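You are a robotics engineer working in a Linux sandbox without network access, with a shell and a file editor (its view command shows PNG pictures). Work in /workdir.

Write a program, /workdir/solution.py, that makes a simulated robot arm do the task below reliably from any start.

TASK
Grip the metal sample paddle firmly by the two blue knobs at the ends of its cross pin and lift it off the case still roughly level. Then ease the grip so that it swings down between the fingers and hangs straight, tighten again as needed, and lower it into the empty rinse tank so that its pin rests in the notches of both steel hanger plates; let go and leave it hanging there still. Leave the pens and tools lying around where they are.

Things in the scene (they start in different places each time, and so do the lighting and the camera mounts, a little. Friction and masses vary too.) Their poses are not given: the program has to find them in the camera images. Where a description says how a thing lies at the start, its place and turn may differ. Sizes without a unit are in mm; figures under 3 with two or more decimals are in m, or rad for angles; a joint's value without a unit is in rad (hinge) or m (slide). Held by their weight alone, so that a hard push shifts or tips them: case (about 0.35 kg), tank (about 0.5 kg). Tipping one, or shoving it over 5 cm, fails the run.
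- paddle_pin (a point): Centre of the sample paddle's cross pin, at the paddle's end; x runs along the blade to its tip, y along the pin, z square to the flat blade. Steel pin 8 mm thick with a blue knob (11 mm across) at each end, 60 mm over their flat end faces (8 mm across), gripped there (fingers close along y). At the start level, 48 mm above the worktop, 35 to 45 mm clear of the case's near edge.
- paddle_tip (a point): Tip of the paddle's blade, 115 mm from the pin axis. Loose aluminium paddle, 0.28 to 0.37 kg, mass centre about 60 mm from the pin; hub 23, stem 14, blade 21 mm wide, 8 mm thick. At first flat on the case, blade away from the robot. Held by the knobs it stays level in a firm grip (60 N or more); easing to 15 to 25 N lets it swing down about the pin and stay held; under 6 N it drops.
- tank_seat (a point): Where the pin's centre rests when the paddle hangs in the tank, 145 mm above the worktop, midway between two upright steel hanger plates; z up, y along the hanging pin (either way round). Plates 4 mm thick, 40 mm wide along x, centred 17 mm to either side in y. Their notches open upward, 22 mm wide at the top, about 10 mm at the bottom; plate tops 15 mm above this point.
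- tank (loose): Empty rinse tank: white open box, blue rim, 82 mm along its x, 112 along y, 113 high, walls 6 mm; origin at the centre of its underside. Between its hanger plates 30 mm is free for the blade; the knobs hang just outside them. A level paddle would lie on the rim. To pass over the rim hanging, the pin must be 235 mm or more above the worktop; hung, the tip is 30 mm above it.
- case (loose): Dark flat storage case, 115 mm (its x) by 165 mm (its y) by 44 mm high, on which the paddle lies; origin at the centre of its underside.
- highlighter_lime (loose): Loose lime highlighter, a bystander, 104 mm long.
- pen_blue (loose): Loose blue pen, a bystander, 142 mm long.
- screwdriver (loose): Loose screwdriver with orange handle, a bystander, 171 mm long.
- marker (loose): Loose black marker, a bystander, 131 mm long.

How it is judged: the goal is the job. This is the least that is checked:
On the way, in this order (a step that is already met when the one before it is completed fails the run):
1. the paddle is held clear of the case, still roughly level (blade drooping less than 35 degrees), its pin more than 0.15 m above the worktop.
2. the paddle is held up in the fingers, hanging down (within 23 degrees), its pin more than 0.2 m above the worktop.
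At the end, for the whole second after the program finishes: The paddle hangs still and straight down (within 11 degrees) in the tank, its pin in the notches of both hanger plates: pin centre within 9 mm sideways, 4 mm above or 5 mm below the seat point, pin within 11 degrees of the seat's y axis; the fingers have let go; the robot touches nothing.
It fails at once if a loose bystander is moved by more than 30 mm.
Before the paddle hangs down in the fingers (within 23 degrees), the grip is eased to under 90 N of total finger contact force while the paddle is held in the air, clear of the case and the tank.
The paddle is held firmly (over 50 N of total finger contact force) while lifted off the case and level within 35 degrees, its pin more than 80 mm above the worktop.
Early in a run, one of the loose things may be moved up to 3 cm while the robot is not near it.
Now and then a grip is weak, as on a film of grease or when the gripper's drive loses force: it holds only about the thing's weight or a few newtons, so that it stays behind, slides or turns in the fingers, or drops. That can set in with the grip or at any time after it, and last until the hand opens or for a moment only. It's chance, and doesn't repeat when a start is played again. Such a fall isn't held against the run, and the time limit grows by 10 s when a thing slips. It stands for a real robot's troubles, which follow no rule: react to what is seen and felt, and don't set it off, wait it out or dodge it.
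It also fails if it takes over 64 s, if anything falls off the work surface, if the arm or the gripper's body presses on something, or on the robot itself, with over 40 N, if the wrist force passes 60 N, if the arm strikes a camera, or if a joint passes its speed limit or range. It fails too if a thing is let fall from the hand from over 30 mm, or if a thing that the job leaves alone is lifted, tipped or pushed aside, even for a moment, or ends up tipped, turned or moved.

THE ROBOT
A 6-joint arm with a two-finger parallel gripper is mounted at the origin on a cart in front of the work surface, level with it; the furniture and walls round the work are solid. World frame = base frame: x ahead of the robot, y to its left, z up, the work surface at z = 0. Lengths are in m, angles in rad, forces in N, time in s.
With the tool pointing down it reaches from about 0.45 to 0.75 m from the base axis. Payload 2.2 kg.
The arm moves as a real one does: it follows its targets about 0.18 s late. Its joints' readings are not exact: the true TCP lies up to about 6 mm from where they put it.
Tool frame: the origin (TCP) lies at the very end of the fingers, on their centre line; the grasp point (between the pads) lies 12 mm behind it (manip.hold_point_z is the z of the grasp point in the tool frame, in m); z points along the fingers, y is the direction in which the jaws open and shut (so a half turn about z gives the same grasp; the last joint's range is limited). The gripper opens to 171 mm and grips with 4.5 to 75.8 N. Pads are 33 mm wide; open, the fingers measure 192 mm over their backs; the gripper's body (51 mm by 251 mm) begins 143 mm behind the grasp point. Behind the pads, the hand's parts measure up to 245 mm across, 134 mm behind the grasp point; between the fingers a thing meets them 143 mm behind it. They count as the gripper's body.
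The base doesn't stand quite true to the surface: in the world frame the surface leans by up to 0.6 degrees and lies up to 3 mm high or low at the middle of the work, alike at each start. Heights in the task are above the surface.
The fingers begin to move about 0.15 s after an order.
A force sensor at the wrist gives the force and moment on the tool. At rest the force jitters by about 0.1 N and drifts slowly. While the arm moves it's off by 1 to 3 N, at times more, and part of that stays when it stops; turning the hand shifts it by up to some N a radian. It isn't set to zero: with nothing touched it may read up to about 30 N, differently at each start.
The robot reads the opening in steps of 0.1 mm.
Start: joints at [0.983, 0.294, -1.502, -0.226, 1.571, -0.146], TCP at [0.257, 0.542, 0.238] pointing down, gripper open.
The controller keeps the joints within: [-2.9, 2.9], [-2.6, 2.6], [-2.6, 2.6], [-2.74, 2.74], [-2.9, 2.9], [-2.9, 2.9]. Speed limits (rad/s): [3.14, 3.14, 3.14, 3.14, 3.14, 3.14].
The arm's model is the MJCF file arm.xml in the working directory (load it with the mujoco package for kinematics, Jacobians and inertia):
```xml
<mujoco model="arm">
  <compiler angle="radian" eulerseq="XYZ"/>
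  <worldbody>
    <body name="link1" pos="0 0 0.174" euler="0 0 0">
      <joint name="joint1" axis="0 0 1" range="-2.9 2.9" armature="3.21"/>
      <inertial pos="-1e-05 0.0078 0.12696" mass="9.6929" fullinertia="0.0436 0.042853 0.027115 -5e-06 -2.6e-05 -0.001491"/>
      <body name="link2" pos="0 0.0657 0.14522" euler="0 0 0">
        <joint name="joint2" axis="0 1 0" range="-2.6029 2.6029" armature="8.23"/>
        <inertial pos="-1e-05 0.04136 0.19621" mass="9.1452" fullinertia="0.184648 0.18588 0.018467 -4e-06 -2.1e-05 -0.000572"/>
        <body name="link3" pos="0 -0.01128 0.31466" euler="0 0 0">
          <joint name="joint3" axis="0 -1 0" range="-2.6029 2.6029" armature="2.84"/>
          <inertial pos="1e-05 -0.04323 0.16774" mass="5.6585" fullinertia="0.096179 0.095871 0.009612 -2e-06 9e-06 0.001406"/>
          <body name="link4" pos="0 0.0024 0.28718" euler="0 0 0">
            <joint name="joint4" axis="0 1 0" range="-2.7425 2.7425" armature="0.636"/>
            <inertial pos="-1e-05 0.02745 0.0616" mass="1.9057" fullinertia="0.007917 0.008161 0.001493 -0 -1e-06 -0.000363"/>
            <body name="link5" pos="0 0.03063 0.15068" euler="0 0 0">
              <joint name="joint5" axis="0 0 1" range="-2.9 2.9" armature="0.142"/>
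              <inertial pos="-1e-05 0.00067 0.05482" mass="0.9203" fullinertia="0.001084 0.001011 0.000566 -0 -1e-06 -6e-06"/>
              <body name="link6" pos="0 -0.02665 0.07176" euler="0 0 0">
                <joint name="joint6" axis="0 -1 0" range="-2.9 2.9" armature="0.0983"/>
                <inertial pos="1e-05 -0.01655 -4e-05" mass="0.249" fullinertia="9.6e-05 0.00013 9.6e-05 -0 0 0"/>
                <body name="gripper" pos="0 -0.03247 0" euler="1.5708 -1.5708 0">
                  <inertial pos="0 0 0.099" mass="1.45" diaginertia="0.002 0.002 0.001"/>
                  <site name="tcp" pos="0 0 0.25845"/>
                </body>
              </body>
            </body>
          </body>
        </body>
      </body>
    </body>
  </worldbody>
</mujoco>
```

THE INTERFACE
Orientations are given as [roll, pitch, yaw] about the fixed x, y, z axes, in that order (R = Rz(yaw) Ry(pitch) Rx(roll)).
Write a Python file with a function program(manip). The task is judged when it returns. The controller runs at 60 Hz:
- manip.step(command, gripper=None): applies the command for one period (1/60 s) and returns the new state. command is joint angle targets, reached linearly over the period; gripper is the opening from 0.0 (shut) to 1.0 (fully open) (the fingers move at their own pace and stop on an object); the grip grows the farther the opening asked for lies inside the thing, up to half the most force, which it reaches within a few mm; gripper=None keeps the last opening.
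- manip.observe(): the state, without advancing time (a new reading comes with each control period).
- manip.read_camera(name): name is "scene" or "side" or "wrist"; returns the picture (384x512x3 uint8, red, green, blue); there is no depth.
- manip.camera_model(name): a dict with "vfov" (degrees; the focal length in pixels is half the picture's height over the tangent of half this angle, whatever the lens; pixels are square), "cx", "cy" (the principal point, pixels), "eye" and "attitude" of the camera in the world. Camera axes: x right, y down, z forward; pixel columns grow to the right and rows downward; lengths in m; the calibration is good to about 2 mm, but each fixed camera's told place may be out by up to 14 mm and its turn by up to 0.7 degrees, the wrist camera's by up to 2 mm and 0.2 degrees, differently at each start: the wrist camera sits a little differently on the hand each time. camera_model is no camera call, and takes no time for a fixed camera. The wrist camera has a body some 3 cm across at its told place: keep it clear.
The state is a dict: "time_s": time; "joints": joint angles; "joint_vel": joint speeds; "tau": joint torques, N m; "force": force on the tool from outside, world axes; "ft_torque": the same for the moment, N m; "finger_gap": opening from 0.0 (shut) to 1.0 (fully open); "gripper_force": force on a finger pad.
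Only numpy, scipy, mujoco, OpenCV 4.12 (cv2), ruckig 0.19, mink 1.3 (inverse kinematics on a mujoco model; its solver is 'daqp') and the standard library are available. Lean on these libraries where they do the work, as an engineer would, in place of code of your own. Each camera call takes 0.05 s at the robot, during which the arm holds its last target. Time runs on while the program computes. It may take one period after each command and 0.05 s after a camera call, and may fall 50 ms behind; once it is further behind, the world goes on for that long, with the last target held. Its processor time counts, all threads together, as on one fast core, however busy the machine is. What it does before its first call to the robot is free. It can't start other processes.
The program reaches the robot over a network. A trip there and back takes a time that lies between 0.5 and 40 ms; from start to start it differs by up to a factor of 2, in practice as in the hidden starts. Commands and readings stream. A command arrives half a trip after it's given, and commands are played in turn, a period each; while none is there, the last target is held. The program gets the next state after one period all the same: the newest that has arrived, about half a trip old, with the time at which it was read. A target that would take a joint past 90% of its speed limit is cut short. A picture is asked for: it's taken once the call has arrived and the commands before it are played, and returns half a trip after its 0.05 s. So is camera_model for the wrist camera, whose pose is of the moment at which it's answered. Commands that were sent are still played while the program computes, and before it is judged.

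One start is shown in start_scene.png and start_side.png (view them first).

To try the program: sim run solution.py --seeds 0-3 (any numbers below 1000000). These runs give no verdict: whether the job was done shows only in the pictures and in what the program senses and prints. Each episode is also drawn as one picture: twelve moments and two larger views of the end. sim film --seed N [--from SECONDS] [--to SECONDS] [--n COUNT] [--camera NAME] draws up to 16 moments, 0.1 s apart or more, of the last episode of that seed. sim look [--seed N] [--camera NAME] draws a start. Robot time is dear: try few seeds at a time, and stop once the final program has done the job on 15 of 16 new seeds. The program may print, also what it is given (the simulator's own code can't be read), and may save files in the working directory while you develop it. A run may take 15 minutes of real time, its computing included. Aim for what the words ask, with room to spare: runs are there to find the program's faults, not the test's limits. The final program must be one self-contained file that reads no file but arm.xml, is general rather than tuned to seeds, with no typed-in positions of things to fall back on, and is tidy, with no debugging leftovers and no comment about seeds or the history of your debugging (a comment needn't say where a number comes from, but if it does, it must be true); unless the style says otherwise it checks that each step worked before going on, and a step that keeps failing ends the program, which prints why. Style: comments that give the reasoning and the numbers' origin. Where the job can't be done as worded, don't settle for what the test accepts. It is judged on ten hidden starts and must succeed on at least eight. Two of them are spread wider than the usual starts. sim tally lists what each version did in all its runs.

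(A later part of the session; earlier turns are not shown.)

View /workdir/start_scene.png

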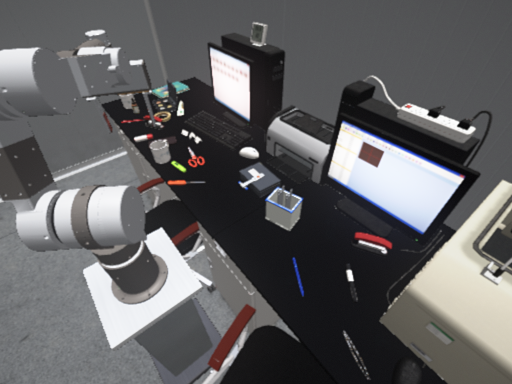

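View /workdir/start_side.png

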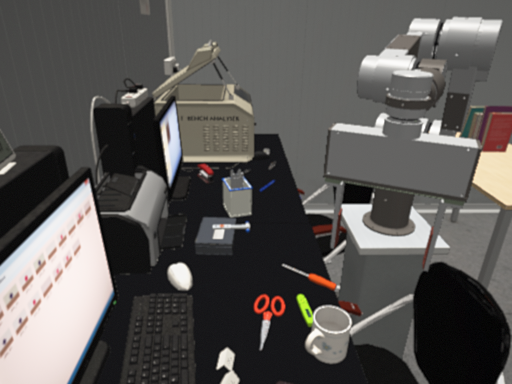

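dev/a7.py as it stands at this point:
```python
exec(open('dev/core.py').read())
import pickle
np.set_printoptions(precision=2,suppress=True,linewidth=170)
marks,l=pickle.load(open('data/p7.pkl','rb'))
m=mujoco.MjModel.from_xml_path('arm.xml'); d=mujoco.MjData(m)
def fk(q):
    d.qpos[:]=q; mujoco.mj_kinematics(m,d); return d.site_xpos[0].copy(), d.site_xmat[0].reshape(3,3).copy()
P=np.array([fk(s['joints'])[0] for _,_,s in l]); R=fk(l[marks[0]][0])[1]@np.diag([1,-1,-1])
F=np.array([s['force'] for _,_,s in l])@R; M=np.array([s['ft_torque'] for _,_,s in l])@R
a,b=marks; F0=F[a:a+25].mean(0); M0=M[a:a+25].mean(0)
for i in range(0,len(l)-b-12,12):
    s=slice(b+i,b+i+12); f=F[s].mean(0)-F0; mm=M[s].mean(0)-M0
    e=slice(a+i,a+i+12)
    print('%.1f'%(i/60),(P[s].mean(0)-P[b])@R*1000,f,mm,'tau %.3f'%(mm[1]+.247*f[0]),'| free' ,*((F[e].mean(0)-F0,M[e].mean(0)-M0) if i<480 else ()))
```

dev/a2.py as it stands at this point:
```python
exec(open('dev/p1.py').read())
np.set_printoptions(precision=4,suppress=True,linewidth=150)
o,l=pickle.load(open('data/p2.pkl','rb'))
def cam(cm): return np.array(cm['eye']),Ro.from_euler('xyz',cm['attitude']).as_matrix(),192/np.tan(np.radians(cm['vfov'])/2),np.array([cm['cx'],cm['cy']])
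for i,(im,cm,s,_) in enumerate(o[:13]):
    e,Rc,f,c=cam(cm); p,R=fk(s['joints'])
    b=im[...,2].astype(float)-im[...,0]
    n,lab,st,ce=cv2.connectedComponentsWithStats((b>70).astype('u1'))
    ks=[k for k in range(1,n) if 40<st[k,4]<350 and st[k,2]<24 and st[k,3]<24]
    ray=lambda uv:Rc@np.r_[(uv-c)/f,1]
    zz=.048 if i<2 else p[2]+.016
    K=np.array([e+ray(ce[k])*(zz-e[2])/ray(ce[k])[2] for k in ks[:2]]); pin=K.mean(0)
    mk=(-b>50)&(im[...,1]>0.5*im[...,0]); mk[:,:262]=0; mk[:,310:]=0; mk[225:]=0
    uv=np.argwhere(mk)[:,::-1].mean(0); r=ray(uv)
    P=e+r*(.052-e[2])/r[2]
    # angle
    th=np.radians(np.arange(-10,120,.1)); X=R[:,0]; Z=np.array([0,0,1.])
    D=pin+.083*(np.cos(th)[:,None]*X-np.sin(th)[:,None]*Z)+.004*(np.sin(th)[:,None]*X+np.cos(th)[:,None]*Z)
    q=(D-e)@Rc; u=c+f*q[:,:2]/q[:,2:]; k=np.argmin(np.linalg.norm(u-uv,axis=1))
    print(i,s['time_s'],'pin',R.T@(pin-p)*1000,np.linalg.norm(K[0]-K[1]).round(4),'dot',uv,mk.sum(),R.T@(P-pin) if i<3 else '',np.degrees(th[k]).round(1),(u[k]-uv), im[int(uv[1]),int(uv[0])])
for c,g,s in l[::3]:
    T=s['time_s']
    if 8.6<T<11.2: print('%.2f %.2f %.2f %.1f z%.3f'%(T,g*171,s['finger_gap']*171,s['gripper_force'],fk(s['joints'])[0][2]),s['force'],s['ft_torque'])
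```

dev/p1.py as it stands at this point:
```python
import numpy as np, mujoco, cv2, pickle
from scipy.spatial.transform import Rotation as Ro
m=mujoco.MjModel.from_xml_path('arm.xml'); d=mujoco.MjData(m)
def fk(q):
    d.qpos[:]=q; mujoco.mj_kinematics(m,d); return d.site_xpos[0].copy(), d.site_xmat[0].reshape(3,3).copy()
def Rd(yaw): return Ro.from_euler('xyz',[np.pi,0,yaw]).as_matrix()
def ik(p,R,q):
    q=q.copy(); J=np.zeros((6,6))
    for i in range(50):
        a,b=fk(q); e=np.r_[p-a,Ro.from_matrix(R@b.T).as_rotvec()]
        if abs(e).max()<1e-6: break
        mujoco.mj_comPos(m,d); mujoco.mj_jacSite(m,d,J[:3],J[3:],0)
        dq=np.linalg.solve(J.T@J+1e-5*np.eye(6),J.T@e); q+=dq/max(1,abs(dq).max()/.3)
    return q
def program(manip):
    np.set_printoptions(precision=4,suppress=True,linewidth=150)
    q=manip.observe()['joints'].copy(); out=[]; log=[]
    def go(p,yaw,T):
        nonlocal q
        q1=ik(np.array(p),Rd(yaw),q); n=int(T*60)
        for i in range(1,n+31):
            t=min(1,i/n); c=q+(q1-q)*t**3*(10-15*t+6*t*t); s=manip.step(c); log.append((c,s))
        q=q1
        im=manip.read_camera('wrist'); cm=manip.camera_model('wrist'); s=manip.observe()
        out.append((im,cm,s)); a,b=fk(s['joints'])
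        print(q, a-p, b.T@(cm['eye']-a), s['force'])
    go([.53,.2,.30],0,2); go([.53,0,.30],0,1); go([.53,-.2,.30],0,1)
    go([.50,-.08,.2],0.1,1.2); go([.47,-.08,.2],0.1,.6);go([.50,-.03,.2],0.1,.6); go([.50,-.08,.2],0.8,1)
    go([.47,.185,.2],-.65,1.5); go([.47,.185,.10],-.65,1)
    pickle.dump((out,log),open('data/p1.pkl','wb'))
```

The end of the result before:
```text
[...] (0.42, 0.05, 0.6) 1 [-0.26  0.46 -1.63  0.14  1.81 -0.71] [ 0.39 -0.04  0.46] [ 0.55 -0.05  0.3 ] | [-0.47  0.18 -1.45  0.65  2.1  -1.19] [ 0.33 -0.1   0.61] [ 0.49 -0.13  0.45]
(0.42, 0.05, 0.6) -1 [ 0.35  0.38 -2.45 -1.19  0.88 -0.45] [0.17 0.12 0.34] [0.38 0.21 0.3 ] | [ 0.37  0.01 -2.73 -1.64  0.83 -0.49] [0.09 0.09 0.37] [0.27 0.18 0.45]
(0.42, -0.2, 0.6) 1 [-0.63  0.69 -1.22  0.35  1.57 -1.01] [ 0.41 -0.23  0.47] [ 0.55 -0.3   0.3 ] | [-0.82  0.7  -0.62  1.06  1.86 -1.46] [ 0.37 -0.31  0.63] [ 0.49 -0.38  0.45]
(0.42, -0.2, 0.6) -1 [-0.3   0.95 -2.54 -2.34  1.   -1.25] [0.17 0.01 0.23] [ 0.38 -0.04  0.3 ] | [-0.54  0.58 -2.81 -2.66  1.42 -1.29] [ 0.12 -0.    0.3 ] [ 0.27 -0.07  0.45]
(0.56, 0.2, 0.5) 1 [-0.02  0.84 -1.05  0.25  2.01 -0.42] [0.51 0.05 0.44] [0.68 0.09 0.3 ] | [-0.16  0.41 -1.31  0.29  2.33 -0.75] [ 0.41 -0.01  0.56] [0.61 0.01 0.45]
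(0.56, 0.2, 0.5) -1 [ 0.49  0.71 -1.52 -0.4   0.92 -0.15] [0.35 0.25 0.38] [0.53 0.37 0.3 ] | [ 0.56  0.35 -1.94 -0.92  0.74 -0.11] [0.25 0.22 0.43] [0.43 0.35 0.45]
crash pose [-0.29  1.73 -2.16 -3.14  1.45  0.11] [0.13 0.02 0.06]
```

```bash
cd /workdir; cat > dev/cal2.py <<'E'
exec(open('dev/core.py').read())
import pickle,glob
np.set_printoptions(precision=4,suppress=True,linewidth=170)
def mk(d):
    v=View.__new__(View); v.__dict__.update(d); return v
for f in sorted(glob.glob('data/p5_*')):
    V,l=pickle.load(open(f,'rb')); V=[mk(d) for d in V]; out=[]
    k=[i for i,v in enumerate(V) if knobs(v,.048) and v.eye[2]>.3][:2]
    a,b=V[k[0]],V[k[1]]
    zs=np.arange(.03,.07,.0002); e=[np.linalg.norm(knobs(a,.048)[0]*0+a.at(a.project(knobs(a,.048)[0]),z)-b.at(b.project(knobs(b,.048)[0]),z)) for z in zs]
    z=zs[np.argmin(e)]; c=V[k[1]+1]
    print(f,'z',z.round(4),'miss',round(min(e),4),'base',np.linalg.norm((a.eye-b.eye)[:2]).round(3),'L far %.4f near %.4f hand %.4f'%(knobs(a,z)[2],knobs(b,z)[2],knobs(c,z)[2]))
o,l=pickle.load(open('data/p2.pkl','rb'))
for im,cm,s,_ in o[-3:]:
    v=View(im,cm); print([ (z,knobs(v,z)) for z in (.145,)])
o,l=pickle.load(open('data/p1.pkl','rb'))
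c=np.array([a for a,s in l])[:150,0]; q=np.array([s['joints'] for a,s in l])[:150,0]
from scipy.signal import lfilter
for d in range(0,12):
    best=min((np.std(lfilter([1-a],[1,-a],np.r_[np.zeros(d),c-c[0]][:150])+c[0]-q),a) for a in np.arange(0,.95,.01)); print(d,best)
E
python dev/cal2.py
```

```text
data/p5_4296.pkl z 0.0508 miss 0.0008 base 0.246 L far 0.0527 near 0.0522 hand 0.0514
data/p5_4553.pkl z 0.0446 miss 0.0001 base 0.133 L far 0.0532 near 0.0532 hand 0.0526
data/p5_4659.pkl z 0.0432 miss 0.0002 base 0.066 L far 0.0534 near 0.0534 hand 0.0529
data/p5_4763.pkl z 0.049 miss 0.0005 base 0.134 L far 0.0530 near 0.0527 hand 0.0520
data/p5_5134.pkl z 0.0514 miss 0.0002 base 0.076 L far 0.0523 near 0.0519 hand 0.0510
[(0.145, (array([ 0.5009, -0.1014,  0.145 ]), np.float64(0.21101241648354244), np.float64(0.0529152506518398)))]
[(0.145, (array([ 0.501 , -0.1011,  0.145 ]), np.float64(0.2121333364286395), np.float64(0.05277130337497553)))]
[(0.145, (array([ 0.5009, -0.101 ,  0.145 ]), np.float64(0.21079915611602154), np.float64(0.05269799869033811)))]
0 (np.float64(0.010210900945512394), np.float64(0.92))
1 (np.float64(0.008300227639781048), np.float64(0.91))
2 (np.float64(0.0066877008915897625), np.float64(0.9))
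3 (np.float64(0.005121297502629954), np.float64(0.89))
4 (np.float64(0.003645437756006456), np.float64(0.88))
5 (np.float64(0.002474600062009419), np.float64(0.86))
6 (np.float64(0.0012927896868614405), np.float64(0.84))
7 (np.float64(0.0005889543440650825), np.float64(0.81))
8 (np.float64(0.000814763179734062), np.float64(0.77))
9 (np.float64(0.0013971593139254477), np.float64(0.7000000000000001))
10 (np.float64(0.00183513919855263), np.float64(0.5700000000000001))
11 (np.float64(0.002085921004354681), np.float64(0.23))
```

```bash
cd /workdir; cat > solution.py <<'E'
"""Lift the sample paddle by its knobs, let it swing down, and hang it in the rinse tank.

All measuring is done with the wrist camera.  It sees the paddle, the tank and the pads
alike, so most of the error of its mount and of the joint readings cancels.

The gripper cannot hold every paddle flat.  At its top force (37.9 N a pad) the knobs were
measured to slip at about 0.17 N m, and a flat paddle needs 0.165 to 0.22 N m (0.28 to 0.37 kg
at 60 mm): lifted straight up, the heavy ones droop 45 to 50 degrees.  So the hand is banked
about the blade's long axis while it lifts.  The blade then stays level along its length and
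only cos(bank) of the weight turns the pin, but its flat face leans by the bank angle.
"""
from dataclasses import dataclass

import cv2
import mink
import mujoco
import numpy as np
from ruckig import InputParameter, Ruckig, Trajectory
from scipy.ndimage import map_coordinates
from scipy.optimize import least_squares
from scipy.spatial.transform import Rotation

DT = 1 / 60
UP = np.array([0.0, 0.0, 1.0])
FLIP = np.diag([1.0, -1.0, -1.0])  # hand frame (z back along the fingers) <-> tool frame

# Sizes given in the task.
FULL_OPENING = 0.171
PADDLE_LENGTH = 0.115
PIN_ON_CASE = 0.048
RIM_HEIGHT = 0.113
SEAT_HEIGHT = 0.145
PLATE_HEIGHT = 0.160

# Sizes measured in wrist pictures.
KNOB_SPAN_FREE = 0.0527                 # between the centres of the two blue patches
KNOB_SPAN_HELD = 0.0520                 # the same when the pads hide the knobs' ends
DOT = np.array([0.085, 0.0, 0.0045])    # the blade's orange dot, in the paddle's frame
DOT_RADIUS = 0.0088
RIM_HALF = np.array([0.0419, 0.0569])   # outer edge of the blue rim

# The grip.  Forces are per pad.
GRIP_DEPTH = 0.030      # pin behind the fingertips: room to slide, and past a step in the pads at 23 mm
APPROACH_GAP = 0.084    # 12 mm to spare at each knob
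RELEASE_GAP = 0.070     # the fingers' backs (21 mm more) stay inside the tank's 100 mm
FIRM_GAP = 0.054        # gives the top force; if the knobs escape, the fingers stop here
LOST_GAP = 0.0555       # on the knobs the fingers were never measured closer than 56.2 mm
GRIP_RATE = 17600.0     # N per m of commanded opening (measured)
TOP_FORCE = 37.9
SWING_FORCES = (9.0, 7.5, 6.0)  # tried in turn; 6 N a pad still bears over twice the weight
CARRY_FORCE = 22.0      # no swinging, yet the knobs slide before the wrist's 60 N limit

# The lift.  cos(49 deg) = 0.66 of the flat load; the worst paddle measured slipped near 0.75.
BANK = np.radians(49)
PAD_TWIST = np.radians(9)   # the pads give this much under the load before they slip (measured)
SWING_HEIGHT = 0.235        # above the 0.2 m asked for, and the tip passes 75 mm over the case
CARRY_HEIGHT = 0.290        # the hanging tip passes 15 mm over the hanger plates

# Free space over the desk, read off the fixed cameras: monitors ahead, analyser and mug aside.
FREE_X, FREE_Y = 0.79, 0.53
SURVEY = [(0.55, 0.2), (0.56, 0.0), (0.55, -0.2), (0.46, -0.3), (0.44, 0.0), (0.46, 0.3)]
SURVEY_HEIGHT = 0.34

# Speed, acceleration and jerk.  A turn counts as the motion of the wrist, 0.3 m behind the pin.
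TURN_LEVER = 0.3
FAST = (0.55, 1.5, 6.0)
CARRY = (0.30, 0.7, 2.5)
GENTLE = (0.16, 0.3, 0.9)    # adds 3 % to the paddle's weight and hardly stirs the pads' 3 Hz twist
RIGHTING = (0.60, 2.6, 11.0)  # takes the bank off in 0.9 s
PROBE = (0.007, 0.1, 1.0)    # the arm runs on for 0.2 s after a touch: 1.4 mm, under 10 N

ATTEMPTS = 4


class Setback(Exception):
    """A step did not work; the job can be taken up again from the grip."""


class GiveUp(Exception):
    """The job cannot go on."""


def unit(v):
    return v / np.linalg.norm(v, axis=-1, keepdims=True)


def rotation(rpy):
    return Rotation.from_euler("xyz", rpy).as_matrix()


def wrap(angle, period=2 * np.pi):
    return (angle + period / 2) % period - period / 2


def upright(position, yaw):
    """A hand pose [x, y, z, roll, pitch, yaw] with the fingers pointing straight down."""
    return np.r_[position, 0.0, 0.0, yaw]


def raised(pose, height):
    return pose + np.r_[0, 0, height, 0, 0, 0]


# ---------------------------------------------------------------------------------- vision

@dataclass
class Paddle:
    pin: np.ndarray
    axes: np.ndarray  # columns: along the blade, along the pin, square to the blade

    @property
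    def yaw(self):
        """Heading of the blade if it were swung level about the pin."""
        return np.arctan2(-self.axes[0, 1], self.axes[1, 1])

    @property
    def droop(self):
        return np.arcsin(-self.axes[2, 0])

    @property
    def tip(self):
        return self.pin + PADDLE_LENGTH * self.axes[:, 0]


@dataclass
class Tank:
    rim: np.ndarray  # centre of the rim
    yaw: float

    @property
    def seat(self):
        return self.rim + (SEAT_HEIGHT - RIM_HEIGHT) * UP

    def distance(self, points):
        """Least distance of the points from the tank's box or its hanger plates."""
        local = np.abs((points - self.rim + RIM_HEIGHT * UP) @ rotation([0, 0, self.yaw]))
        boxes = np.array([[0.045, 0.058, 0.117], [0.020, 0.020, PLATE_HEIGHT]])
        return np.linalg.norm(np.maximum(local[:, None] - boxes, 0), axis=-1).min()


class View:
    """One wrist picture with its pinhole model (the lens shows no measurable distortion)."""

    def __init__(self, image, lens, eye, axes):
        self.image = image.astype(np.float32)
        # Blue minus red survives the auto-exposure: about 180 on knobs and rim, under 40 on
        # the grey case, and below -50 on the orange dot.
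        self.blue = self.image[..., 2] - self.image[..., 0]
        self.focal = image.shape[0] / 2 / np.tan(np.radians(lens["vfov"]) / 2)
        self.centre = np.array([lens["cx"], lens["cy"]])
        self.eye, self.axes = eye, axes

    def project(self, points):
        local = (points - self.eye) @ self.axes
        return self.centre + self.focal * local[..., :2] / local[..., 2:]

    def rays(self, pixels):
        plane = (pixels - self.centre) / self.focal
        return np.concatenate([plane, np.ones_like(plane[..., :1])], -1) @ self.axes.T

    def on_plane(self, pixels, height):
        rays = self.rays(pixels)
        return self.eye + rays * (height - self.eye[2]) / rays[..., 2:]

    def sample(self, channel, points):
        pixels = self.project(points)
        return map_coordinates(channel, [pixels[..., 1], pixels[..., 0]], order=1)

    def patches(self, channel, mask, smallest, largest):
        """Centres and areas of the mask's patches, edge pixels counted by their coverage."""
        _, labels, stats, _ = cv2.connectedComponentsWithStats(mask.astype(np.uint8))
        found = []
        for label, (x, y, w, h, area) in enumerate(stats):
            if label and smallest <= area <= largest and max(w, h) ** 2 < 8 * area:
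                box = np.s_[max(y - 2, 0):y + h + 2, max(x - 2, 0):x + w + 2]
                own = labels[box] == label
                cover = np.clip((channel[box] / np.median(channel[box][own]) - 0.15) / 0.6, 0, 1)
                cover *= cv2.dilate(own.astype(np.uint8), np.ones((3, 3), np.uint8))
                rows, columns = np.mgrid[box[0].start:box[0].start + own.shape[0],
                                         box[1].start:box[1].start + own.shape[1]]
                found.append((np.array([(cover * columns).sum(), (cover * rows).sum()]) / cover.sum(),
                              cover.sum()))
        return found


def knob_pairs(view, up, span):
    """Pairs of blue patches that look like the knobs, placed with the pin square to `up`."""
    patches = view.patches(view.blue, view.blue > 70, 15, 500)
    grey = view.image.min(axis=2)
    for i, (first, first_area) in enumerate(patches):
        for second, second_area in patches[:i]:
            pixels = np.array([first, second])
            # A knob shows about 8 by 10 mm of blue, 0.028 of the span squared, at any range.
            shares = np.array([first_area, second_area]) / np.sum((first - second) ** 2)
            if shares.min() < 0.015 or shares.max() > 0.05:
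                continue
            rays = view.rays(pixels)
            rays /= -(rays @ up)[:, None]
            knobs = view.eye + rays * span / np.linalg.norm(rays[0] - rays[1])
            between = knobs[0] + np.linspace(0.15, 0.85, 9)[:, None] * (knobs[1] - knobs[0])
            if np.median(view.sample(grey, between)) > 90:  # bright steel joins them
                yield pixels, knobs


def fit_paddle(view, pixels, knobs, up, span):
    """The paddle's pose from its knobs and the orange dot, or None if no dot fits."""
    pin = knobs.mean(axis=0)
    orange = (view.blue < -35) & (view.image[..., 1] > 0.5 * view.image[..., 0])  # pads are redder
    dots = view.patches(-view.blue, orange, 20, 2500)

    def dot_misfit(origin, axes, dot):
        """Pixel error of the dot's place and of its size; the size tells up from down."""
        centre = origin + axes @ DOT
        sight = view.eye - centre
        depth = -sight @ view.axes[:, 2]
        facing = np.abs(np.sum(axes[..., 2] * sight, axis=-1))
        size = view.focal * DOT_RADIUS * np.sqrt(np.pi * facing / np.abs(depth) ** 3)
        return np.concatenate([view.project(centre) - dot[0], (size - np.sqrt(dot[1]))[..., None] / 2], -1)

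    best = (6.0, None, None)  # worst misfit accepted, in pixels
    turns = Rotation.from_euler("y", np.arange(-60, 115)[:, None], degrees=True).as_matrix()
    for y in (unit(knobs[0] - knobs[1]), unit(knobs[1] - knobs[0])):
        candidates = np.column_stack([np.cross(y, up), y, up]) @ turns
        for dot in dots:
            misfit = np.linalg.norm(dot_misfit(pin, candidates, dot), axis=-1)
            if misfit.min() < best[0]:
                best = (misfit.min(), candidates[misfit.argmin()], dot)
    _, axes, dot = best
    if dot is None:
        return None
    ends = np.sign((knobs - pin) @ axes[:, 1])[:, None] * span / 2

    def pose(x):
        return pin + x[:3] / 1000, Rotation.from_rotvec(x[3:], degrees=True).as_matrix() @ axes

    def residuals(x):
        origin, turned = pose(x)
        lean = turned[:, 1] @ up / np.radians(8)  # weak pull to square: 8 degrees weigh one pixel
        return np.r_[(view.project(origin + ends * turned[:, 1]) - pixels).ravel(),
                     dot_misfit(origin, turned, dot), lean]

    return Paddle(*pose(least_squares(residuals, np.zeros(6), method="lm").x))


def find_paddle(view):
    """The paddle lying on the desk, on the case or in the tank."""
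    for pixels, knobs in knob_pairs(view, UP, KNOB_SPAN_FREE):
        if -0.03 < knobs[0, 2] < 0.19:
            paddle = fit_paddle(view, pixels, knobs, UP, KNOB_SPAN_FREE)
            if paddle:
                return paddle
    return None


def find_tank(view):
    """Match the rim's rectangle to the blue in the picture, laid flat at the rim's height."""
    cell = 0.003
    grid = np.stack(np.meshgrid(view.eye[0] + np.arange(-0.36, 0.2, cell),
                                view.eye[1] + np.arange(-0.36, 0.36, cell), indexing="ij"), -1)
    mask = cv2.dilate((view.blue > 55).astype(np.float32), np.ones((3, 3), np.uint8))
    flat = view.sample(mask, np.dstack([grid, np.full(grid.shape[:2], RIM_HEIGHT)]))
    corners = (RIM_HALF - 0.002) * np.array([[1, 1], [1, -1], [-1, -1], [-1, 1]]) / cell
    half = 25
    best = (0.62, None)  # more than two whole sides must show
    for yaw in np.radians(np.arange(-90, 90, 4)):
        outline = np.zeros((2 * half + 1,) * 2, np.float32)
        turned = corners @ rotation([0, 0, yaw])[:2, :2].T + half
        cv2.polylines(outline, [np.round(turned[:, ::-1]).astype(np.int32)], True, 1.0)
        scores = cv2.matchTemplate(flat, outline / outline.sum(), cv2.TM_CCORR)
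        row, column = np.unravel_index(scores.argmax(), scores.shape)
        if scores[row, column] > best[0]:
            best = (scores[row, column], Tank(np.r_[grid[row + half, column + half], RIM_HEIGHT], yaw))
    return best[1] and fit_rim(view, best[1])


def fit_rim(view, tank):
    """Refine the tank's pose on the outer edge of the rim; its size gives the height."""
    offsets = np.arange(-0.009, 0.009, 0.0002)
    for _ in range(2):
        axes = rotation([0, 0, tank.yaw])
        edges, normals = [], []
        for axis, sign in ((0, 1), (0, -1), (1, 1), (1, -1)):
            reach = RIM_HALF[1 - axis] - 0.01  # keep off the lugs at the corners
            for along in np.linspace(-reach, reach, 24):
                line = (tank.rim + along * axes[:, 1 - axis]
                        + (RIM_HALF[axis] + offsets)[:, None] * sign * axes[:, axis])
                blue = view.sample(view.blue, line)
                peak, outside = blue.argmax(), blue[-5:].mean()
                level = (blue[peak] + outside) / 2
                below = peak + np.argmax(blue[peak:] < level)
                if blue[peak] > 80 and abs(outside) < 30 and below > peak:
                    share = (blue[below - 1] - level) / (blue[below - 1] - blue[below])
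                    edges.append(view.project(line[below - 1] + share * (line[below] - line[below - 1])))
                    normals.append(sign * np.eye(2)[axis])
        if len(edges) < 30 or np.sum(np.unique(normals, axis=0, return_counts=True)[1] >= 4) < 3:
            return None
        edges, normals = np.array(edges), np.array(normals)

        def residuals(x):
            local = (view.on_plane(edges, x[2]) - x[:3]) @ rotation([0, 0, x[3]])
            return 1000 * (np.sum(local[:, :2] * normals, axis=1) - np.abs(normals) @ RIM_HALF)

        fit = least_squares(residuals, np.r_[tank.rim, tank.yaw], loss="soft_l1", f_scale=0.3,
                            x_scale=[1, 1, 3, 20])
        tank = Tank(fit.x[:3], fit.x[3])
    good = np.median(np.abs(fit.fun)) < 0.5 and abs(tank.rim[2] - RIM_HEIGHT) < 0.025
    return tank if good else None


# ----------------------------------------------------------------------------------- robot

class Kinematics:
    """The arm's model: forward kinematics by mujoco, inverse by mink."""

    def __init__(self):
        self.model = mujoco.MjModel.from_xml_path("arm.xml")
        self.configuration = mink.Configuration(self.model)
        self.task = mink.FrameTask("tcp", "site", position_cost=1.0, orientation_cost=TURN_LEVER)
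        self.limits = [mink.ConfigurationLimit(self.model)]

    def hand(self, joints):
        """TCP position and hand axes."""
        self.configuration.update(joints)
        data = self.configuration.data
        return data.site_xpos[0].copy(), data.site_xmat[0].reshape(3, 3) @ FLIP

    def solve(self, tcp, axes, joints, iterations):
        self.configuration.update(joints)
        self.task.set_target(mink.SE3.from_rotation_and_translation(mink.SO3.from_matrix(axes @ FLIP), tcp))
        for _ in range(iterations):
            step = mink.solve_ik(self.configuration, [self.task], 1.0, "daqp", 1e-5, limits=self.limits)
            self.configuration.integrate_inplace(step / max(1.0, np.abs(step).max() / 0.5), 1.0)
        return self.configuration.q

    def wrist_centres(self, joints):
        self.configuration.update(joints)
        return self.configuration.data.xpos[4:7].copy()


class Robot:
    """Straight-line moves of a point fixed in the hand (the pivot), and the robot's senses."""

    def __init__(self, manip, kinematics):
        self.manip, self.kinematics = manip, kinematics
        self.state = manip.observe()
        self.joints = np.array(self.state["joints"])
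        self.forces = [self.state["force"]]
        self.opening = FULL_OPENING
        tcp, axes = kinematics.hand(self.joints)
        self.pivot = np.zeros(3)
        self.pose = np.r_[tcp, Rotation.from_matrix(axes).as_euler("xyz")]
        self.set_pivot(GRIP_DEPTH * UP)
        self.lens = manip.camera_model("wrist")
        self.camera_place = (np.array(self.lens["eye"]) - tcp) @ axes
        self.camera_axes = axes.T @ rotation(self.lens["attitude"])

    @property
    def gap(self):
        return self.state["finger_gap"] * FULL_OPENING

    @property
    def squeeze(self):
        return self.state["gripper_force"]

    def hand(self):
        return self.kinematics.hand(np.array(self.state["joints"]))

    def set_pivot(self, pivot):
        self.pose = self.pose + np.r_[rotation(self.pose[3:]) @ (pivot - self.pivot), 0, 0, 0]
        self.pivot = pivot

    def solve(self, pose, joints, iterations):
        axes = rotation(pose[3:])
        return self.kinematics.solve(pose[:3] - axes @ self.pivot, axes, joints, iterations)

    def tick(self):
        self.state = self.manip.step(self.joints, self.opening / FULL_OPENING)
        self.forces.append(self.state["force"])

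    def wait(self, seconds):
        for _ in range(round(seconds / DT)):
            self.tick()

    def force(self, periods):
        return np.mean(self.forces[-periods:], axis=0)

    def follow(self, path, length, limits, stop=None):
        """Run through path(0..1); return True if `stop`, given the change of force, ended it."""
        request, profile = InputParameter(1), Trajectory(1)
        request.target_position = [max(length, 1e-6)]
        request.max_velocity, request.max_acceleration, request.max_jerk = ([x] for x in limits)
        Ruckig(1).calculate(request, profile)
        zero = self.force(10)  # the sensor has no zero of its own
        passed = [(self.pose, self.joints)]
        for t in np.arange(DT, profile.duration + DT, DT):
            pose = path(profile.at_time(min(t, profile.duration))[0][0] / request.target_position[0])
            joints = self.solve(pose, self.joints, 2)
            if np.abs(joints - self.joints).max() > 2.8 * DT:  # 90 % of the speed limit
                raise GiveUp("a move would take a joint past its speed limit")
            self.pose, self.joints = pose, joints
            passed.append((pose, joints))
            self.tick()
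            change = self.force(3) - zero
            bumped = np.linalg.norm(change) > 18  # well over the weight plus the sensor's errors
            if bumped or (stop and stop(change)):
                # The arm is some 0.18 s behind its targets: take back what it has not yet done.
                for self.pose, self.joints in passed[:-13:-1]:
                    self.tick()
                if bumped:
                    raise Setback("the hand bumped into something")
                return True
        return False

    def move(self, goal, limits, stop=None):
        start, change = self.pose, goal - self.pose
        length = max(np.linalg.norm(change[:3]), TURN_LEVER * np.linalg.norm(change[3:]))
        return self.follow(lambda u: start + u * change, length, limits, stop)

    def touch_down(self, distance, threshold):
        """Go down slowly until something pushes back; False if nothing does."""
        self.wait(0.4)
        return self.move(raised(self.pose, -distance), PROBE, lambda change: change[2] > threshold)

    def look(self, settle=0.35):
        self.wait(settle)
        image = self.manip.read_camera("wrist")
        self.tick()
        tcp, axes = self.hand()
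        return View(image, self.lens, tcp + axes @ self.camera_place, axes @ self.camera_axes)


# ------------------------------------------------------------------------------------- job

class Job:
    def __init__(self, robot):
        self.robot = robot
        self.tank = None
        self.start = None     # the paddle as first seen on the case
        self.rest = None      # the paddle as it lay before the present grip
        self.swung = False    # the level lift and the swing are done

    def run(self):
        paddle = self.survey()
        for _ in range(ATTEMPTS):
            try:
                paddle = self.look_closely(paddle)
                if self.swung and self.is_hung(paddle):
                    return
                self.grip(paddle)
                if self.swung:
                    self.lift_straight()
                else:
                    self.lift_level()
                self.swing_down()
                self.seat()
                return self.release()
            except Setback as why:
                print(f"{self.robot.state['time_s']:.1f} s: {why}")
                paddle = self.recover()
        raise GiveUp(f"the paddle is not hung after {ATTEMPTS} attempts")

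    # -- finding things

    def survey(self):
        """Pass over the desk until both the paddle and the tank have been seen."""
        robot, paddle = self.robot, None
        robot.opening = FULL_OPENING  # wide open, the fingers hide the least
        for x, y in SURVEY:
            robot.move(upright([x, y, SURVEY_HEIGHT], 0.0), FAST)
            view = robot.look(0.25)
            paddle = find_paddle(view) or paddle
            self.tank = self.tank or find_tank(view)
            if paddle and self.tank:
                return paddle
        raise GiveUp("the tank is not to be seen" if paddle else "the paddle is not to be seen")

    def hand_yaw(self, paddle):
        """Camera over the blade, unless that needs more of the last joint than it has."""
        bearing = np.arctan2(paddle.pin[1], paddle.pin[0])
        turn = wrap(paddle.yaw - bearing)
        return bearing + (turn if abs(turn) < 2.0 else wrap(turn, np.pi))

    def look_closely(self, paddle):
        """Measure the paddle from just above; it may have been moved since it was seen."""
        robot = self.robot
        robot.opening = APPROACH_GAP
        for _ in range(3):
            hover = upright(paddle.pin + 0.085 * UP, self.hand_yaw(paddle))
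            # The fingertips pass over the plates, and come down only next to the pin.
            over = raised(hover, max(PLATE_HEIGHT + GRIP_DEPTH + 0.02 - hover[2], 0))
            if np.linalg.norm(robot.pose[:2] - hover[:2]) > 0.05:
                robot.move(over, FAST)
            robot.move(hover if self.clearance([hover]) > 0.01 else over, FAST)
            view = robot.look()
            seen = find_paddle(view)
            if seen is None:
                raise Setback("the paddle is not where it was seen")
            self.tank = find_tank(view) or self.tank
            shift, paddle = np.linalg.norm(seen.pin[:2] - paddle.pin[:2]), seen
            if shift < 0.012:
                break
        self.start = self.start or paddle
        return paddle

    def held_paddle(self, settle=0.35):
        """The paddle in the fingers, from a new picture.  The pivot is put on its pin."""
        robot = self.robot
        for wait in (settle, 0.15):
            view = robot.look(wait)
            if robot.gap < LOST_GAP:
                raise Setback("the paddle has slipped out of the fingers")
            tcp, axes = robot.hand()
            for pixels, knobs in knob_pairs(view, axes[:, 2], KNOB_SPAN_HELD):
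                if np.linalg.norm(knobs.mean(axis=0) - tcp) < 0.05:
                    paddle = fit_paddle(view, pixels, knobs, axes[:, 2], KNOB_SPAN_HELD)
                    if paddle:
                        robot.set_pivot((paddle.pin - tcp) @ axes)
                        return paddle
        raise Setback("the paddle cannot be made out in the fingers")

    def is_hung(self, paddle):
        offset = paddle.pin - self.tank.seat
        return (np.linalg.norm(offset[:2]) < 0.006 and abs(offset[2]) < 0.006
                and paddle.droop > np.radians(82)
                and abs(wrap(paddle.yaw - self.tank.yaw, np.pi)) < np.radians(8))

    # -- planning

    def clearance(self, poses):
        """Least room, in m, that the hand and the wrist have in any of these poses."""
        robot = self.robot
        # The gripper's body (from the task's sizes) and the corners of the camera.
        outline = np.array([[x, y, z] for x in (-0.026, 0.026) for y in np.linspace(-0.126, 0.126, 9)
                            for z in (0.145, 0.19, 0.24)] + [robot.camera_place + [0.025, 0, -0.02]])
        joints, room = robot.joints, np.inf
        for pose in poses:
            joints = robot.solve(pose, joints, 5)
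            tcp, axes = robot.kinematics.hand(joints)
            hand = tcp + outline @ axes.T
            wrist = robot.kinematics.wrist_centres(joints)  # housings of about 60 mm radius
            room = min(room,
                       self.tank.distance(hand), self.tank.distance(wrist) - 0.06,
                       FREE_X - max(hand[:, 0].max(), wrist[:, 0].max() + 0.06),
                       FREE_Y - max(np.abs(hand[:, 1]).max(), np.abs(wrist[:, 1]).max() + 0.06),
                       # The elbow must neither fold onto the arm nor come near its straight
                       # position, where it would have to turn very fast; 1 rad counts as 0.3 m.
                       TURN_LEVER * min(joints[2] + 2.55, -0.45 - joints[2], 2.2 - abs(joints[3])))
        return room

    def plan_lift(self):
        """Key poses of the banked lift, to the side and at the place that leave the most room."""
        pin, yaw = self.robot.pose[:3], self.robot.pose[5]
        forward = np.array([np.cos(yaw), np.sin(yaw), 0.0])
        way = np.sign(self.rest.axes[:, 0] @ forward)  # -1 if the blade points away from the camera
        plans = []
        for side in (1, -1):
            # The pin rises 50 mm on an arc about the tip, which still rests on the case: that
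            # gives the gripper's body room to bank.  The hand pitches after the blade (26 deg),
            # less the pads' twist.  25 mm higher the tip is clear.
            propped = np.r_[pin + way * 0.012 * forward + 0.05 * UP,
                            side * np.radians(40), way * np.radians(15), yaw]
            clear = propped + [0, 0, 0.025, side * np.radians(5), -way * np.radians(2), 0]
            for advance, turn in ((0.04, 0.0), (0.04, 0.5), (0.1, 0.5)):
                place = pin + way * advance * forward
                top = np.r_[place[:2], SWING_HEIGHT, side * BANK, -way * PAD_TWIST * np.cos(BANK),
                            yaw + turn * wrap(np.arctan2(pin[1], pin[0]) - yaw, np.pi)]
                righted = top * [1, 1, 1, 0, 1, 1]
                room = self.clearance([propped, clear, (clear + top) / 2, top, righted])
                plans.append((room, propped, clear, top))
                if room > 0.05:
                    return plans[-1][1:]
        room, *poses = max(plans, key=lambda plan: plan[0])
        if room < 0.005:
            raise GiveUp("there is no room to bank the hand")
        return poses

    # -- the steps

    def grip(self, paddle):
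        robot = self.robot
        self.rest = paddle
        goal = upright(paddle.pin, self.hand_yaw(paddle))
        if self.clearance([goal]) < 0.005:
            raise GiveUp("the paddle lies where the hand cannot get at it")
        if np.linalg.norm(paddle.pin - self.start.pin) < 0.012:
            # Still overhanging the case's edge: there is only air below the knobs.
            robot.move(goal, CARRY)
        else:
            # It has fallen, and the fingertips may meet the desk or the case beside the knobs.
            robot.move(raised(goal, GRIP_DEPTH + 0.002), CARRY)
            if robot.touch_down(GRIP_DEPTH + 0.002, 3.0):
                robot.move(raised(robot.pose, 0.0005), GENTLE)
        robot.wait(0.1)
        robot.opening = FIRM_GAP
        self.held_paddle(0.65)
        if robot.squeeze < 0.8 * TOP_FORCE:
            raise Setback(f"the grip is weak ({robot.squeeze:.0f} N)")

    def lift_level(self):
        robot = self.robot
        propped, clear, top = self.plan_lift()
        grasp, depth = robot.pose, robot.pivot[2]
        robot.move(propped, GENTLE)
        robot.move(clear, GENTLE)
        try:
            # In a weak grip the tip is still on the case, drooping 37 degrees instead of about 23.
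            paddle = self.held_paddle(0.25)
            if paddle.droop > np.radians(32) or robot.pivot[2] < depth - 0.008:
                raise Setback("the paddle slides or turns in the fingers")
        except Setback:
            robot.set_pivot(depth * UP)
            robot.move(propped, CARRY)
            robot.move(raised(grasp, 0.002), CARRY)
            self.open_hand()
            raise
        robot.move(top, GENTLE)
        paddle = self.held_paddle()
        if paddle.droop > np.radians(28):
            raise Setback(f"the blade has drooped {np.degrees(paddle.droop):.0f} degrees in the lift")
        print(f"lifted: pin at {paddle.pin[2]:.3f} m, blade drooping {np.degrees(paddle.droop):.0f} deg")
        if paddle.droop > np.radians(4):
            robot.move(robot.pose - [0, 0, 0, 0, np.sign(propped[4]) * paddle.droop, 0], GENTLE)
        # The pin must be level for the swing.  Upright, the grip can no longer hold a heavy
        # paddle, so the bank is taken off briskly and the easing follows at once.
        robot.move(robot.pose * [1, 1, 1, 0, 1, 1], RIGHTING)
        self.swung = True

    def lift_straight(self):
        """Pick a fallen paddle up again; it has only to hang now."""
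        robot = self.robot
        robot.move(upright(np.r_[robot.pose[:2], max(SWING_HEIGHT, robot.pose[2] + 0.14)], robot.pose[5]), CARRY)

    def swing_down(self):
        """Ease the grip until the paddle hangs, then tighten again."""
        robot = self.robot
        # The opening at which the pads just touch is 1.04 mm wider than the firm gap (measured).
        touching = robot.gap + 0.00104
        robot.opening = touching - TOP_FORCE / GRIP_RATE
        for force in SWING_FORCES:
            # A ramp, so that friction brakes the swing and it does not fly past the bottom.
            goal = touching - force / GRIP_RATE
            while robot.opening < goal:
                robot.opening = min(goal, robot.opening + 35 * DT / GRIP_RATE)
                robot.tick()
            paddle = self.held_paddle(0.6)
            if paddle.droop > np.radians(84):
                break
            touching += np.clip(robot.squeeze - force, -5, 5) / GRIP_RATE
        print(f"eased to {robot.squeeze:.1f} N a pad: hanging at {np.degrees(paddle.droop):.0f} deg")
        robot.opening = touching - CARRY_FORCE / GRIP_RATE
        if paddle.droop < np.radians(72):
            raise Setback("the paddle does not swing down")

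    def hanging_pose(self, paddle, pin):
        """The hand pose that puts the pin there, along the tank's y, with the blade plumb."""
        _, axes = self.robot.hand()
        bearing = np.arctan2(pin[1], pin[0])
        held = axes.T @ paddle.axes
        wanted = [rotation([0, np.pi / 2, self.tank.yaw + turn]) @ held.T for turn in (0, np.pi)]
        hand = max(wanted, key=lambda m: m[:, 0] @ [np.cos(bearing), np.sin(bearing), 0])
        return np.r_[pin, Rotation.from_matrix(hand).as_euler("xyz")]

    def seat(self):
        """Carry the paddle over the tank and lower it until the notches bear it."""
        robot = self.robot
        to_carry = CARRY_HEIGHT - SEAT_HEIGHT
        robot.move(np.r_[robot.pose[:2], CARRY_HEIGHT, robot.pose[3:]], CARRY)
        paddle = self.held_paddle(0.2)
        robot.move(self.hanging_pose(paddle, self.tank.seat + to_carry * UP), CARRY)
        # The tank may have been moved since the survey, and turning the hand untwists the pads.
        paddle = self.held_paddle()
        self.tank = find_tank(robot.look(0))
        if self.tank is None:
            raise GiveUp("the tank is not where it was seen")
        robot.move(self.hanging_pose(paddle, self.tank.seat + to_carry * UP), GENTLE)

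        def snagged(change):
            return change[2] > 5 or robot.gap < LOST_GAP

        # Stop with the pin 10 mm over the plates and look again from close by: the knobs
        # have only 3 mm of play beside the plates, and the notches 1 mm at the bottom.
        if robot.move(self.hanging_pose(paddle, self.tank.seat + 0.029 * UP), GENTLE, snagged):
            raise Setback("the paddle caught or slipped on its way into the tank")
        paddle = self.held_paddle()
        self.tank = fit_rim(robot.look(0), self.tank) or self.tank
        robot.move(self.hanging_pose(paddle, self.tank.seat + 0.029 * UP), GENTLE)
        if robot.move(raised(robot.pose, -0.023), (0.03, 0.2, 1.0), snagged):
            raise Setback("the pin caught or slipped above the notches")
        if not robot.touch_down(0.013, 1.5):
            raise Setback("the pin finds no seat")
        print(f"seated {1000 * (robot.pose[2] - self.tank.seat[2]):+.1f} mm from the expected height")

    def open_hand(self, gap=APPROACH_GAP):
        self.robot.opening = gap
        self.robot.wait(0.55)
        self.robot.set_pivot(GRIP_DEPTH * UP)

    def release(self):
        """Let go, draw back, and watch until the paddle hangs still in the notches."""
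        robot = self.robot
        self.open_hand(RELEASE_GAP)
        robot.move(raised(robot.pose, 0.075), CARRY)
        robot.opening = APPROACH_GAP + 0.04
        tips = []
        for _ in range(20):
            view = robot.look(0.12)
            self.tank = fit_rim(view, self.tank) or self.tank
            paddle = find_paddle(view)
            tips = tips + [paddle.tip] if paddle and self.is_hung(paddle) else []
            if len(tips) >= 4 and np.ptp(np.array(tips)[-4:, :2], axis=0).max() < 0.0015:
                offset = 1000 * (paddle.pin - self.tank.seat)
                print(f"hung: pin {np.round(offset, 1)} mm from the seat, blade at "
                      f"{np.degrees(paddle.droop):.0f} deg")
                return
        raise Setback("the paddle does not hang still in the notches")

    # -- after a setback

    def lay_down(self):
        """Put the paddle back where it lay: touch down with the tip, then lower the pin about it."""
        robot, rest = self.robot, self.rest
        robot.move(upright(robot.pose[:3], robot.pose[5]), CARRY)
        paddle = self.held_paddle(0.5)
        yaw = self.hand_yaw(rest)
        blade = rotation([0, 0, yaw - robot.pose[5]]) @ paddle.axes[:, 0]
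        pin = rest.tip - PADDLE_LENGTH * blade
        robot.move(upright(np.r_[pin[:2], max(robot.pose[2], pin[2] + 0.01)], yaw), CARRY)
        robot.move(upright(pin + 0.01 * UP, yaw), CARRY)
        robot.touch_down(0.02, 1.2)
        paddle = self.held_paddle(0.1)
        pin, tip = robot.pose[:3], robot.pose[:3] + PADDLE_LENGTH * paddle.axes[:, 0]
        forward = unit(rest.axes[:, 0] * [1, 1, 0])
        steep = np.arctan2((pin - tip)[2], (tip - pin) @ forward)

        def arc(u):
            angle = steep * (1 - u) + 0.02 * u
            return upright(tip + PADDLE_LENGTH * (np.sin(angle) * UP - np.cos(angle) * forward), yaw)

        robot.follow(arc, PADDLE_LENGTH * steep, (0.08, 0.3, 1.5))

    def recover(self):
        """End up with an empty, open hand above the desk, and say where the paddle is."""
        robot = self.robot
        try:
            if robot.opening < RELEASE_GAP and robot.gap > LOST_GAP and robot.pose[2] > self.rest.pin[2] + 0.01:
                if np.linalg.norm(robot.pose[:2] - self.tank.rim[:2]) < 0.05:
                    robot.move(np.r_[robot.pose[:2], CARRY_HEIGHT, robot.pose[3:]], GENTLE)
                    robot.move(np.r_[self.start.tip[:2], robot.pose[2:]], CARRY)
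                self.lay_down()
        except Setback as why:
            print(f"{robot.state['time_s']:.1f} s: {why}")
        self.open_hand(max(robot.opening, RELEASE_GAP))
        robot.move(upright(np.r_[robot.pose[:2], max(robot.pose[2], SWING_HEIGHT)], robot.pose[5]), FAST)
        robot.opening = FULL_OPENING
        return find_paddle(robot.look(0.6)) or self.survey()


def program(manip):
    kinematics = Kinematics()
    try:
        Job(Robot(manip, kinematics)).run()
    except (GiveUp, Setback) as why:
        print(f"stopped: {why}")
E
cat > dev/off.py <<'E'
import sys,pickle,glob,time; sys.path.insert(0,'.')
from solution import *
np.set_printoptions(precision=4,suppress=True,linewidth=170)
K=Kinematics()
def mk(im,cm): return View(im,cm,np.array(cm['eye']),rotation(cm['attitude']))
def show(p): return p and (p.pin,np.degrees([p.yaw,p.droop,np.arcsin(p.axes[2,1])]).round(1))
for f in ('p1','p2'):
    o,l=pickle.load(open(f'data/{f}.pkl','rb'))
    for i,x in enumerate(o):
        v=mk(x[0],x[1]); t=time.time(); tk=find_tank(v); t1=time.time(); p=find_paddle(v); t2=time.time()
        h=None
        if f=='p2' and 2<=i<=13:
            tcp,ax=K.hand(x[2]['joints'])
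            for px,kn in knob_pairs(v,ax[:,2],KNOB_SPAN_HELD):
                h=fit_paddle(v,px,kn,ax[:,2],KNOB_SPAN_HELD)
                if h: h.pin=h.pin-tcp
        print(f,i,tk and (tk.rim,round(tk.yaw,4)),show(h or p),'%.3f %.3f'%(t1-t,t2-t1))
for f in sorted(glob.glob('data/p5_*')):
    V,l=pickle.load(open(f,'rb'))
    for d in V[:5]:
        v=View(d['im'],dict(vfov=np.degrees(2*np.arctan(192/d['f'])),cx=d['c'][0],cy=d['c'][1]),d['eye'],d['R']); tk=find_tank(v)
        print(f[-8:],v.eye.round(2),tk and (tk.rim,round(tk.yaw,4)),show(find_paddle(v)))
E
python dev/off.py
```

```text
p1 0 None (array([0.4656, 0.2048, 0.0463]), array([-31.7,   4.8,   0.5])) 0.018 0.012
p1 1 (array([ 0.4972, -0.0825,  0.1143]), np.float64(0.1873)) None 0.026 0.007
p1 2 (array([ 0.5008, -0.0998,  0.1169]), np.float64(0.1891)) None 0.026 0.007
p1 3 (array([ 0.5   , -0.0998,  0.1131]), np.float64(0.1888)) None 0.026 0.007
p1 4 (array([ 0.4998, -0.0999,  0.1127]), np.float64(0.1884)) None 0.026 0.007
p1 5 (array([ 0.5   , -0.0999,  0.113 ]), np.float64(0.1885)) (array([0.4663, 0.2081, 0.0464]), array([-31. ,   2.1,   0.1])) 0.025 0.010
p1 6 (array([ 0.5003, -0.0994,  0.1137]), np.float64(0.1887)) None 0.028 0.008
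p1 7 None (array([0.466 , 0.205 , 0.0483]), array([-31.2,   9.1,   0.1])) 0.016 0.017
p1 8 None (array([0.4662, 0.2045, 0.0484]), array([-31.2,  10.3,  -0.1])) 0.016 0.014
p2 0 None (array([0.4663, 0.2043, 0.0488]), array([-31.6,   6.9,   1.5])) 0.017 0.018
p2 1 None (array([0.4664, 0.2038, 0.0492]), array([-31.8,   6.8,   2. ])) 0.016 0.014
p2 2 None (array([ 0.0003, -0.0017,  0.0172]), array([-31.2,   6.7,   2.1])) 0.016 0.021
p2 3 None (array([ 0.0006, -0.0019,  0.0156]), array([-30.2,  14.1,   1.3])) 0.016 0.014
p2 4 None (array([-0.0001, -0.0015,  0.0143]), array([-29.9,  49.4,   0.8])) 0.017 0.008
p2 5 None (array([-0.0001, -0.0015,  0.0143]), array([-29.9,  49.4,   0.8])) 0.017 0.008
p2 6 None (array([-0.0002, -0.0014,  0.0145]), array([-29.2,  78.8,   0.5])) 0.016 0.008
p2 7 None (array([ 0.    , -0.0015,  0.0149]), array([-29.4,  87.5,   1.1])) 0.016 0.008
p2 8 None (array([ 0.    , -0.0015,  0.0147]), array([-29.4,  89. ,   0.9])) 0.017 0.008
p2 9 None (array([-0.0006, -0.0013,  0.0129]), array([-29.4,  89. ,   1. ])) 0.016 0.008
p2 10 (array([ 0.5   , -0.0994,  0.114 ]), np.float64(0.1885)) (array([ 0.0005, -0.0013,  0.013 ]), array([12.7, 89. ,  0.9])) 0.030 0.008
p2 11 (array([ 0.5002, -0.0999,  0.1132]), np.float64(0.188)) (array([ 0.0005, -0.0013,  0.013 ]), array([12.6, 89. ,  1. ])) 0.029 0.011
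p2 12 (array([ 0.5003, -0.1001,  0.1136]), np.float64(0.1891)) (array([ 0.0005, -0.0013,  0.0131]), array([12.6, 89. ,  1. ])) 0.029 0.011
p2 13 (array([ 0.501 , -0.1   ,  0.1141]), np.float64(0.1888)) (array([ 0.0006, -0.0012,  0.0133]), array([12.6, 89.1,  0.8])) 0.029 0.011
p2 14 (array([ 0.5003, -0.1001,  0.1138]), np.float64(0.189)) (array([ 0.5013, -0.1013,  0.1461]), array([12. , 89.7,  0.3])) 0.028 0.011
p2 15 (array([ 0.5004, -0.0998,  0.1141]), np.float64(0.1881)) (array([ 0.5011, -0.101 ,  0.1456]), array([12.1, 89.6,  0.4])) 0.030 0.011
p2 16 (array([ 0.5002, -0.0998,  0.1133]), np.float64(0.1888)) (array([ 0.501 , -0.101 ,  0.1452]), array([12. , 89.6,  0.4])) 0.029 0.011
4296.pkl [0.6  0.22 0.54] (array([0.6276, 0.1477, 0.1132]), np.float64(-0.0685)) None
4296.pkl [0.6  0.02 0.54] (array([0.6509, 0.1374, 0.1167]), np.float64(-0.068)) None
4296.pkl [ 0.51 -0.21  0.35] None (array([ 0.4301, -0.2202,  0.0497]), array([-5.6,  7.3,  1.8]))
4296.pkl [ 0.51 -0.21  0.27] None (array([ 0.4301, -0.2201,  0.049 ]), array([-6. ,  5.3,  2.3]))
4296.pkl [ 0.51 -0.21  0.38] None (array([ 0.4285, -0.22  ,  0.155 ]), array([-6. , 49.8,  0.9]))
4553.pkl [0.6  0.22 0.54] (array([0.6009, 0.132 , 0.1134]), np.float64(-0.3629)) None
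4553.pkl [0.6  0.02 0.54] (array([0.6017, 0.1317, 0.1148]), np.float64(-0.3617)) (array([ 0.4553, -0.0796,  0.0472]), array([-26.6,   3.1,   0.1]))
4553.pkl [ 0.54 -0.09  0.35] None (array([ 0.4557, -0.0804,  0.0496]), array([-26.9,   8.5,   2. ]))
4553.pkl [ 0.54 -0.1   0.27] None (array([ 0.4551, -0.0815,  0.0484]), array([-26. ,   5.9,   2.4]))
4553.pkl [ 0.54 -0.1   0.38] None (array([ 0.4535, -0.0813,  0.154 ]), array([-25.5,  47.7,   0.7]))
4659.pkl [0.6  0.22 0.54] None (array([0.4659, 0.2048, 0.0471]), array([-31.5,   4. ,   0.4]))
4659.pkl [0.54 0.18 0.35] None (array([0.4664, 0.2041, 0.0495]), array([-31.8,   7.6,   2.2]))
4659.pkl [0.54 0.18 0.27] None (array([0.4659, 0.203 , 0.0485]), array([-31.1,   5.8,   2.7]))
4659.pkl [0.54 0.18 0.38] None (array([0.4646, 0.2031, 0.1552]), array([-31. ,  28.5,   1.9]))
4659.pkl [0.54 0.18 0.38] None (array([0.4647, 0.2032, 0.1553]), array([-31. ,  28.5,   1.9]))
4763.pkl [0.6  0.22 0.54] (array([0.4983, 0.2355, 0.1143]), np.float64(-0.2695)) None
4763.pkl [0.6  0.02 0.54] (array([0.52  , 0.2261, 0.1176]), np.float64(-0.2645)) None
4763.pkl [ 0.56 -0.11  0.35] None (array([ 0.4771, -0.1235,  0.0508]), array([-2.9,  7.8,  1.7]))
4763.pkl [ 0.56 -0.11  0.27] None (array([ 0.477 , -0.1245,  0.0499]), array([-2.5,  5.7,  2.6]))
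4763.pkl [ 0.56 -0.11  0.38] None (array([ 0.4755, -0.1248,  0.1561]), array([-2.1, 41.2,  0.9]))
5134.pkl [0.6  0.22 0.54] None (array([0.5141, 0.1748, 0.0491]), array([-36.2,   2.3,   0.9]))
5134.pkl [0.59 0.15 0.35] None (array([0.5137, 0.1752, 0.049 ]), array([-36.6,   7.4,   1.6]))
5134.pkl [0.59 0.15 0.27] None (array([0.5132, 0.1742, 0.0483]), array([-35.8,   5.8,   2.7]))
5134.pkl [0.59 0.15 0.38] None (array([0.5116, 0.1747, 0.1537]), array([-35. ,  44.7,   0.3]))
5134.pkl [0.59 0.15 0.38] None (array([0.5116, 0.1746, 0.1538]), array([-35. ,  44.7,   0.3]))
```

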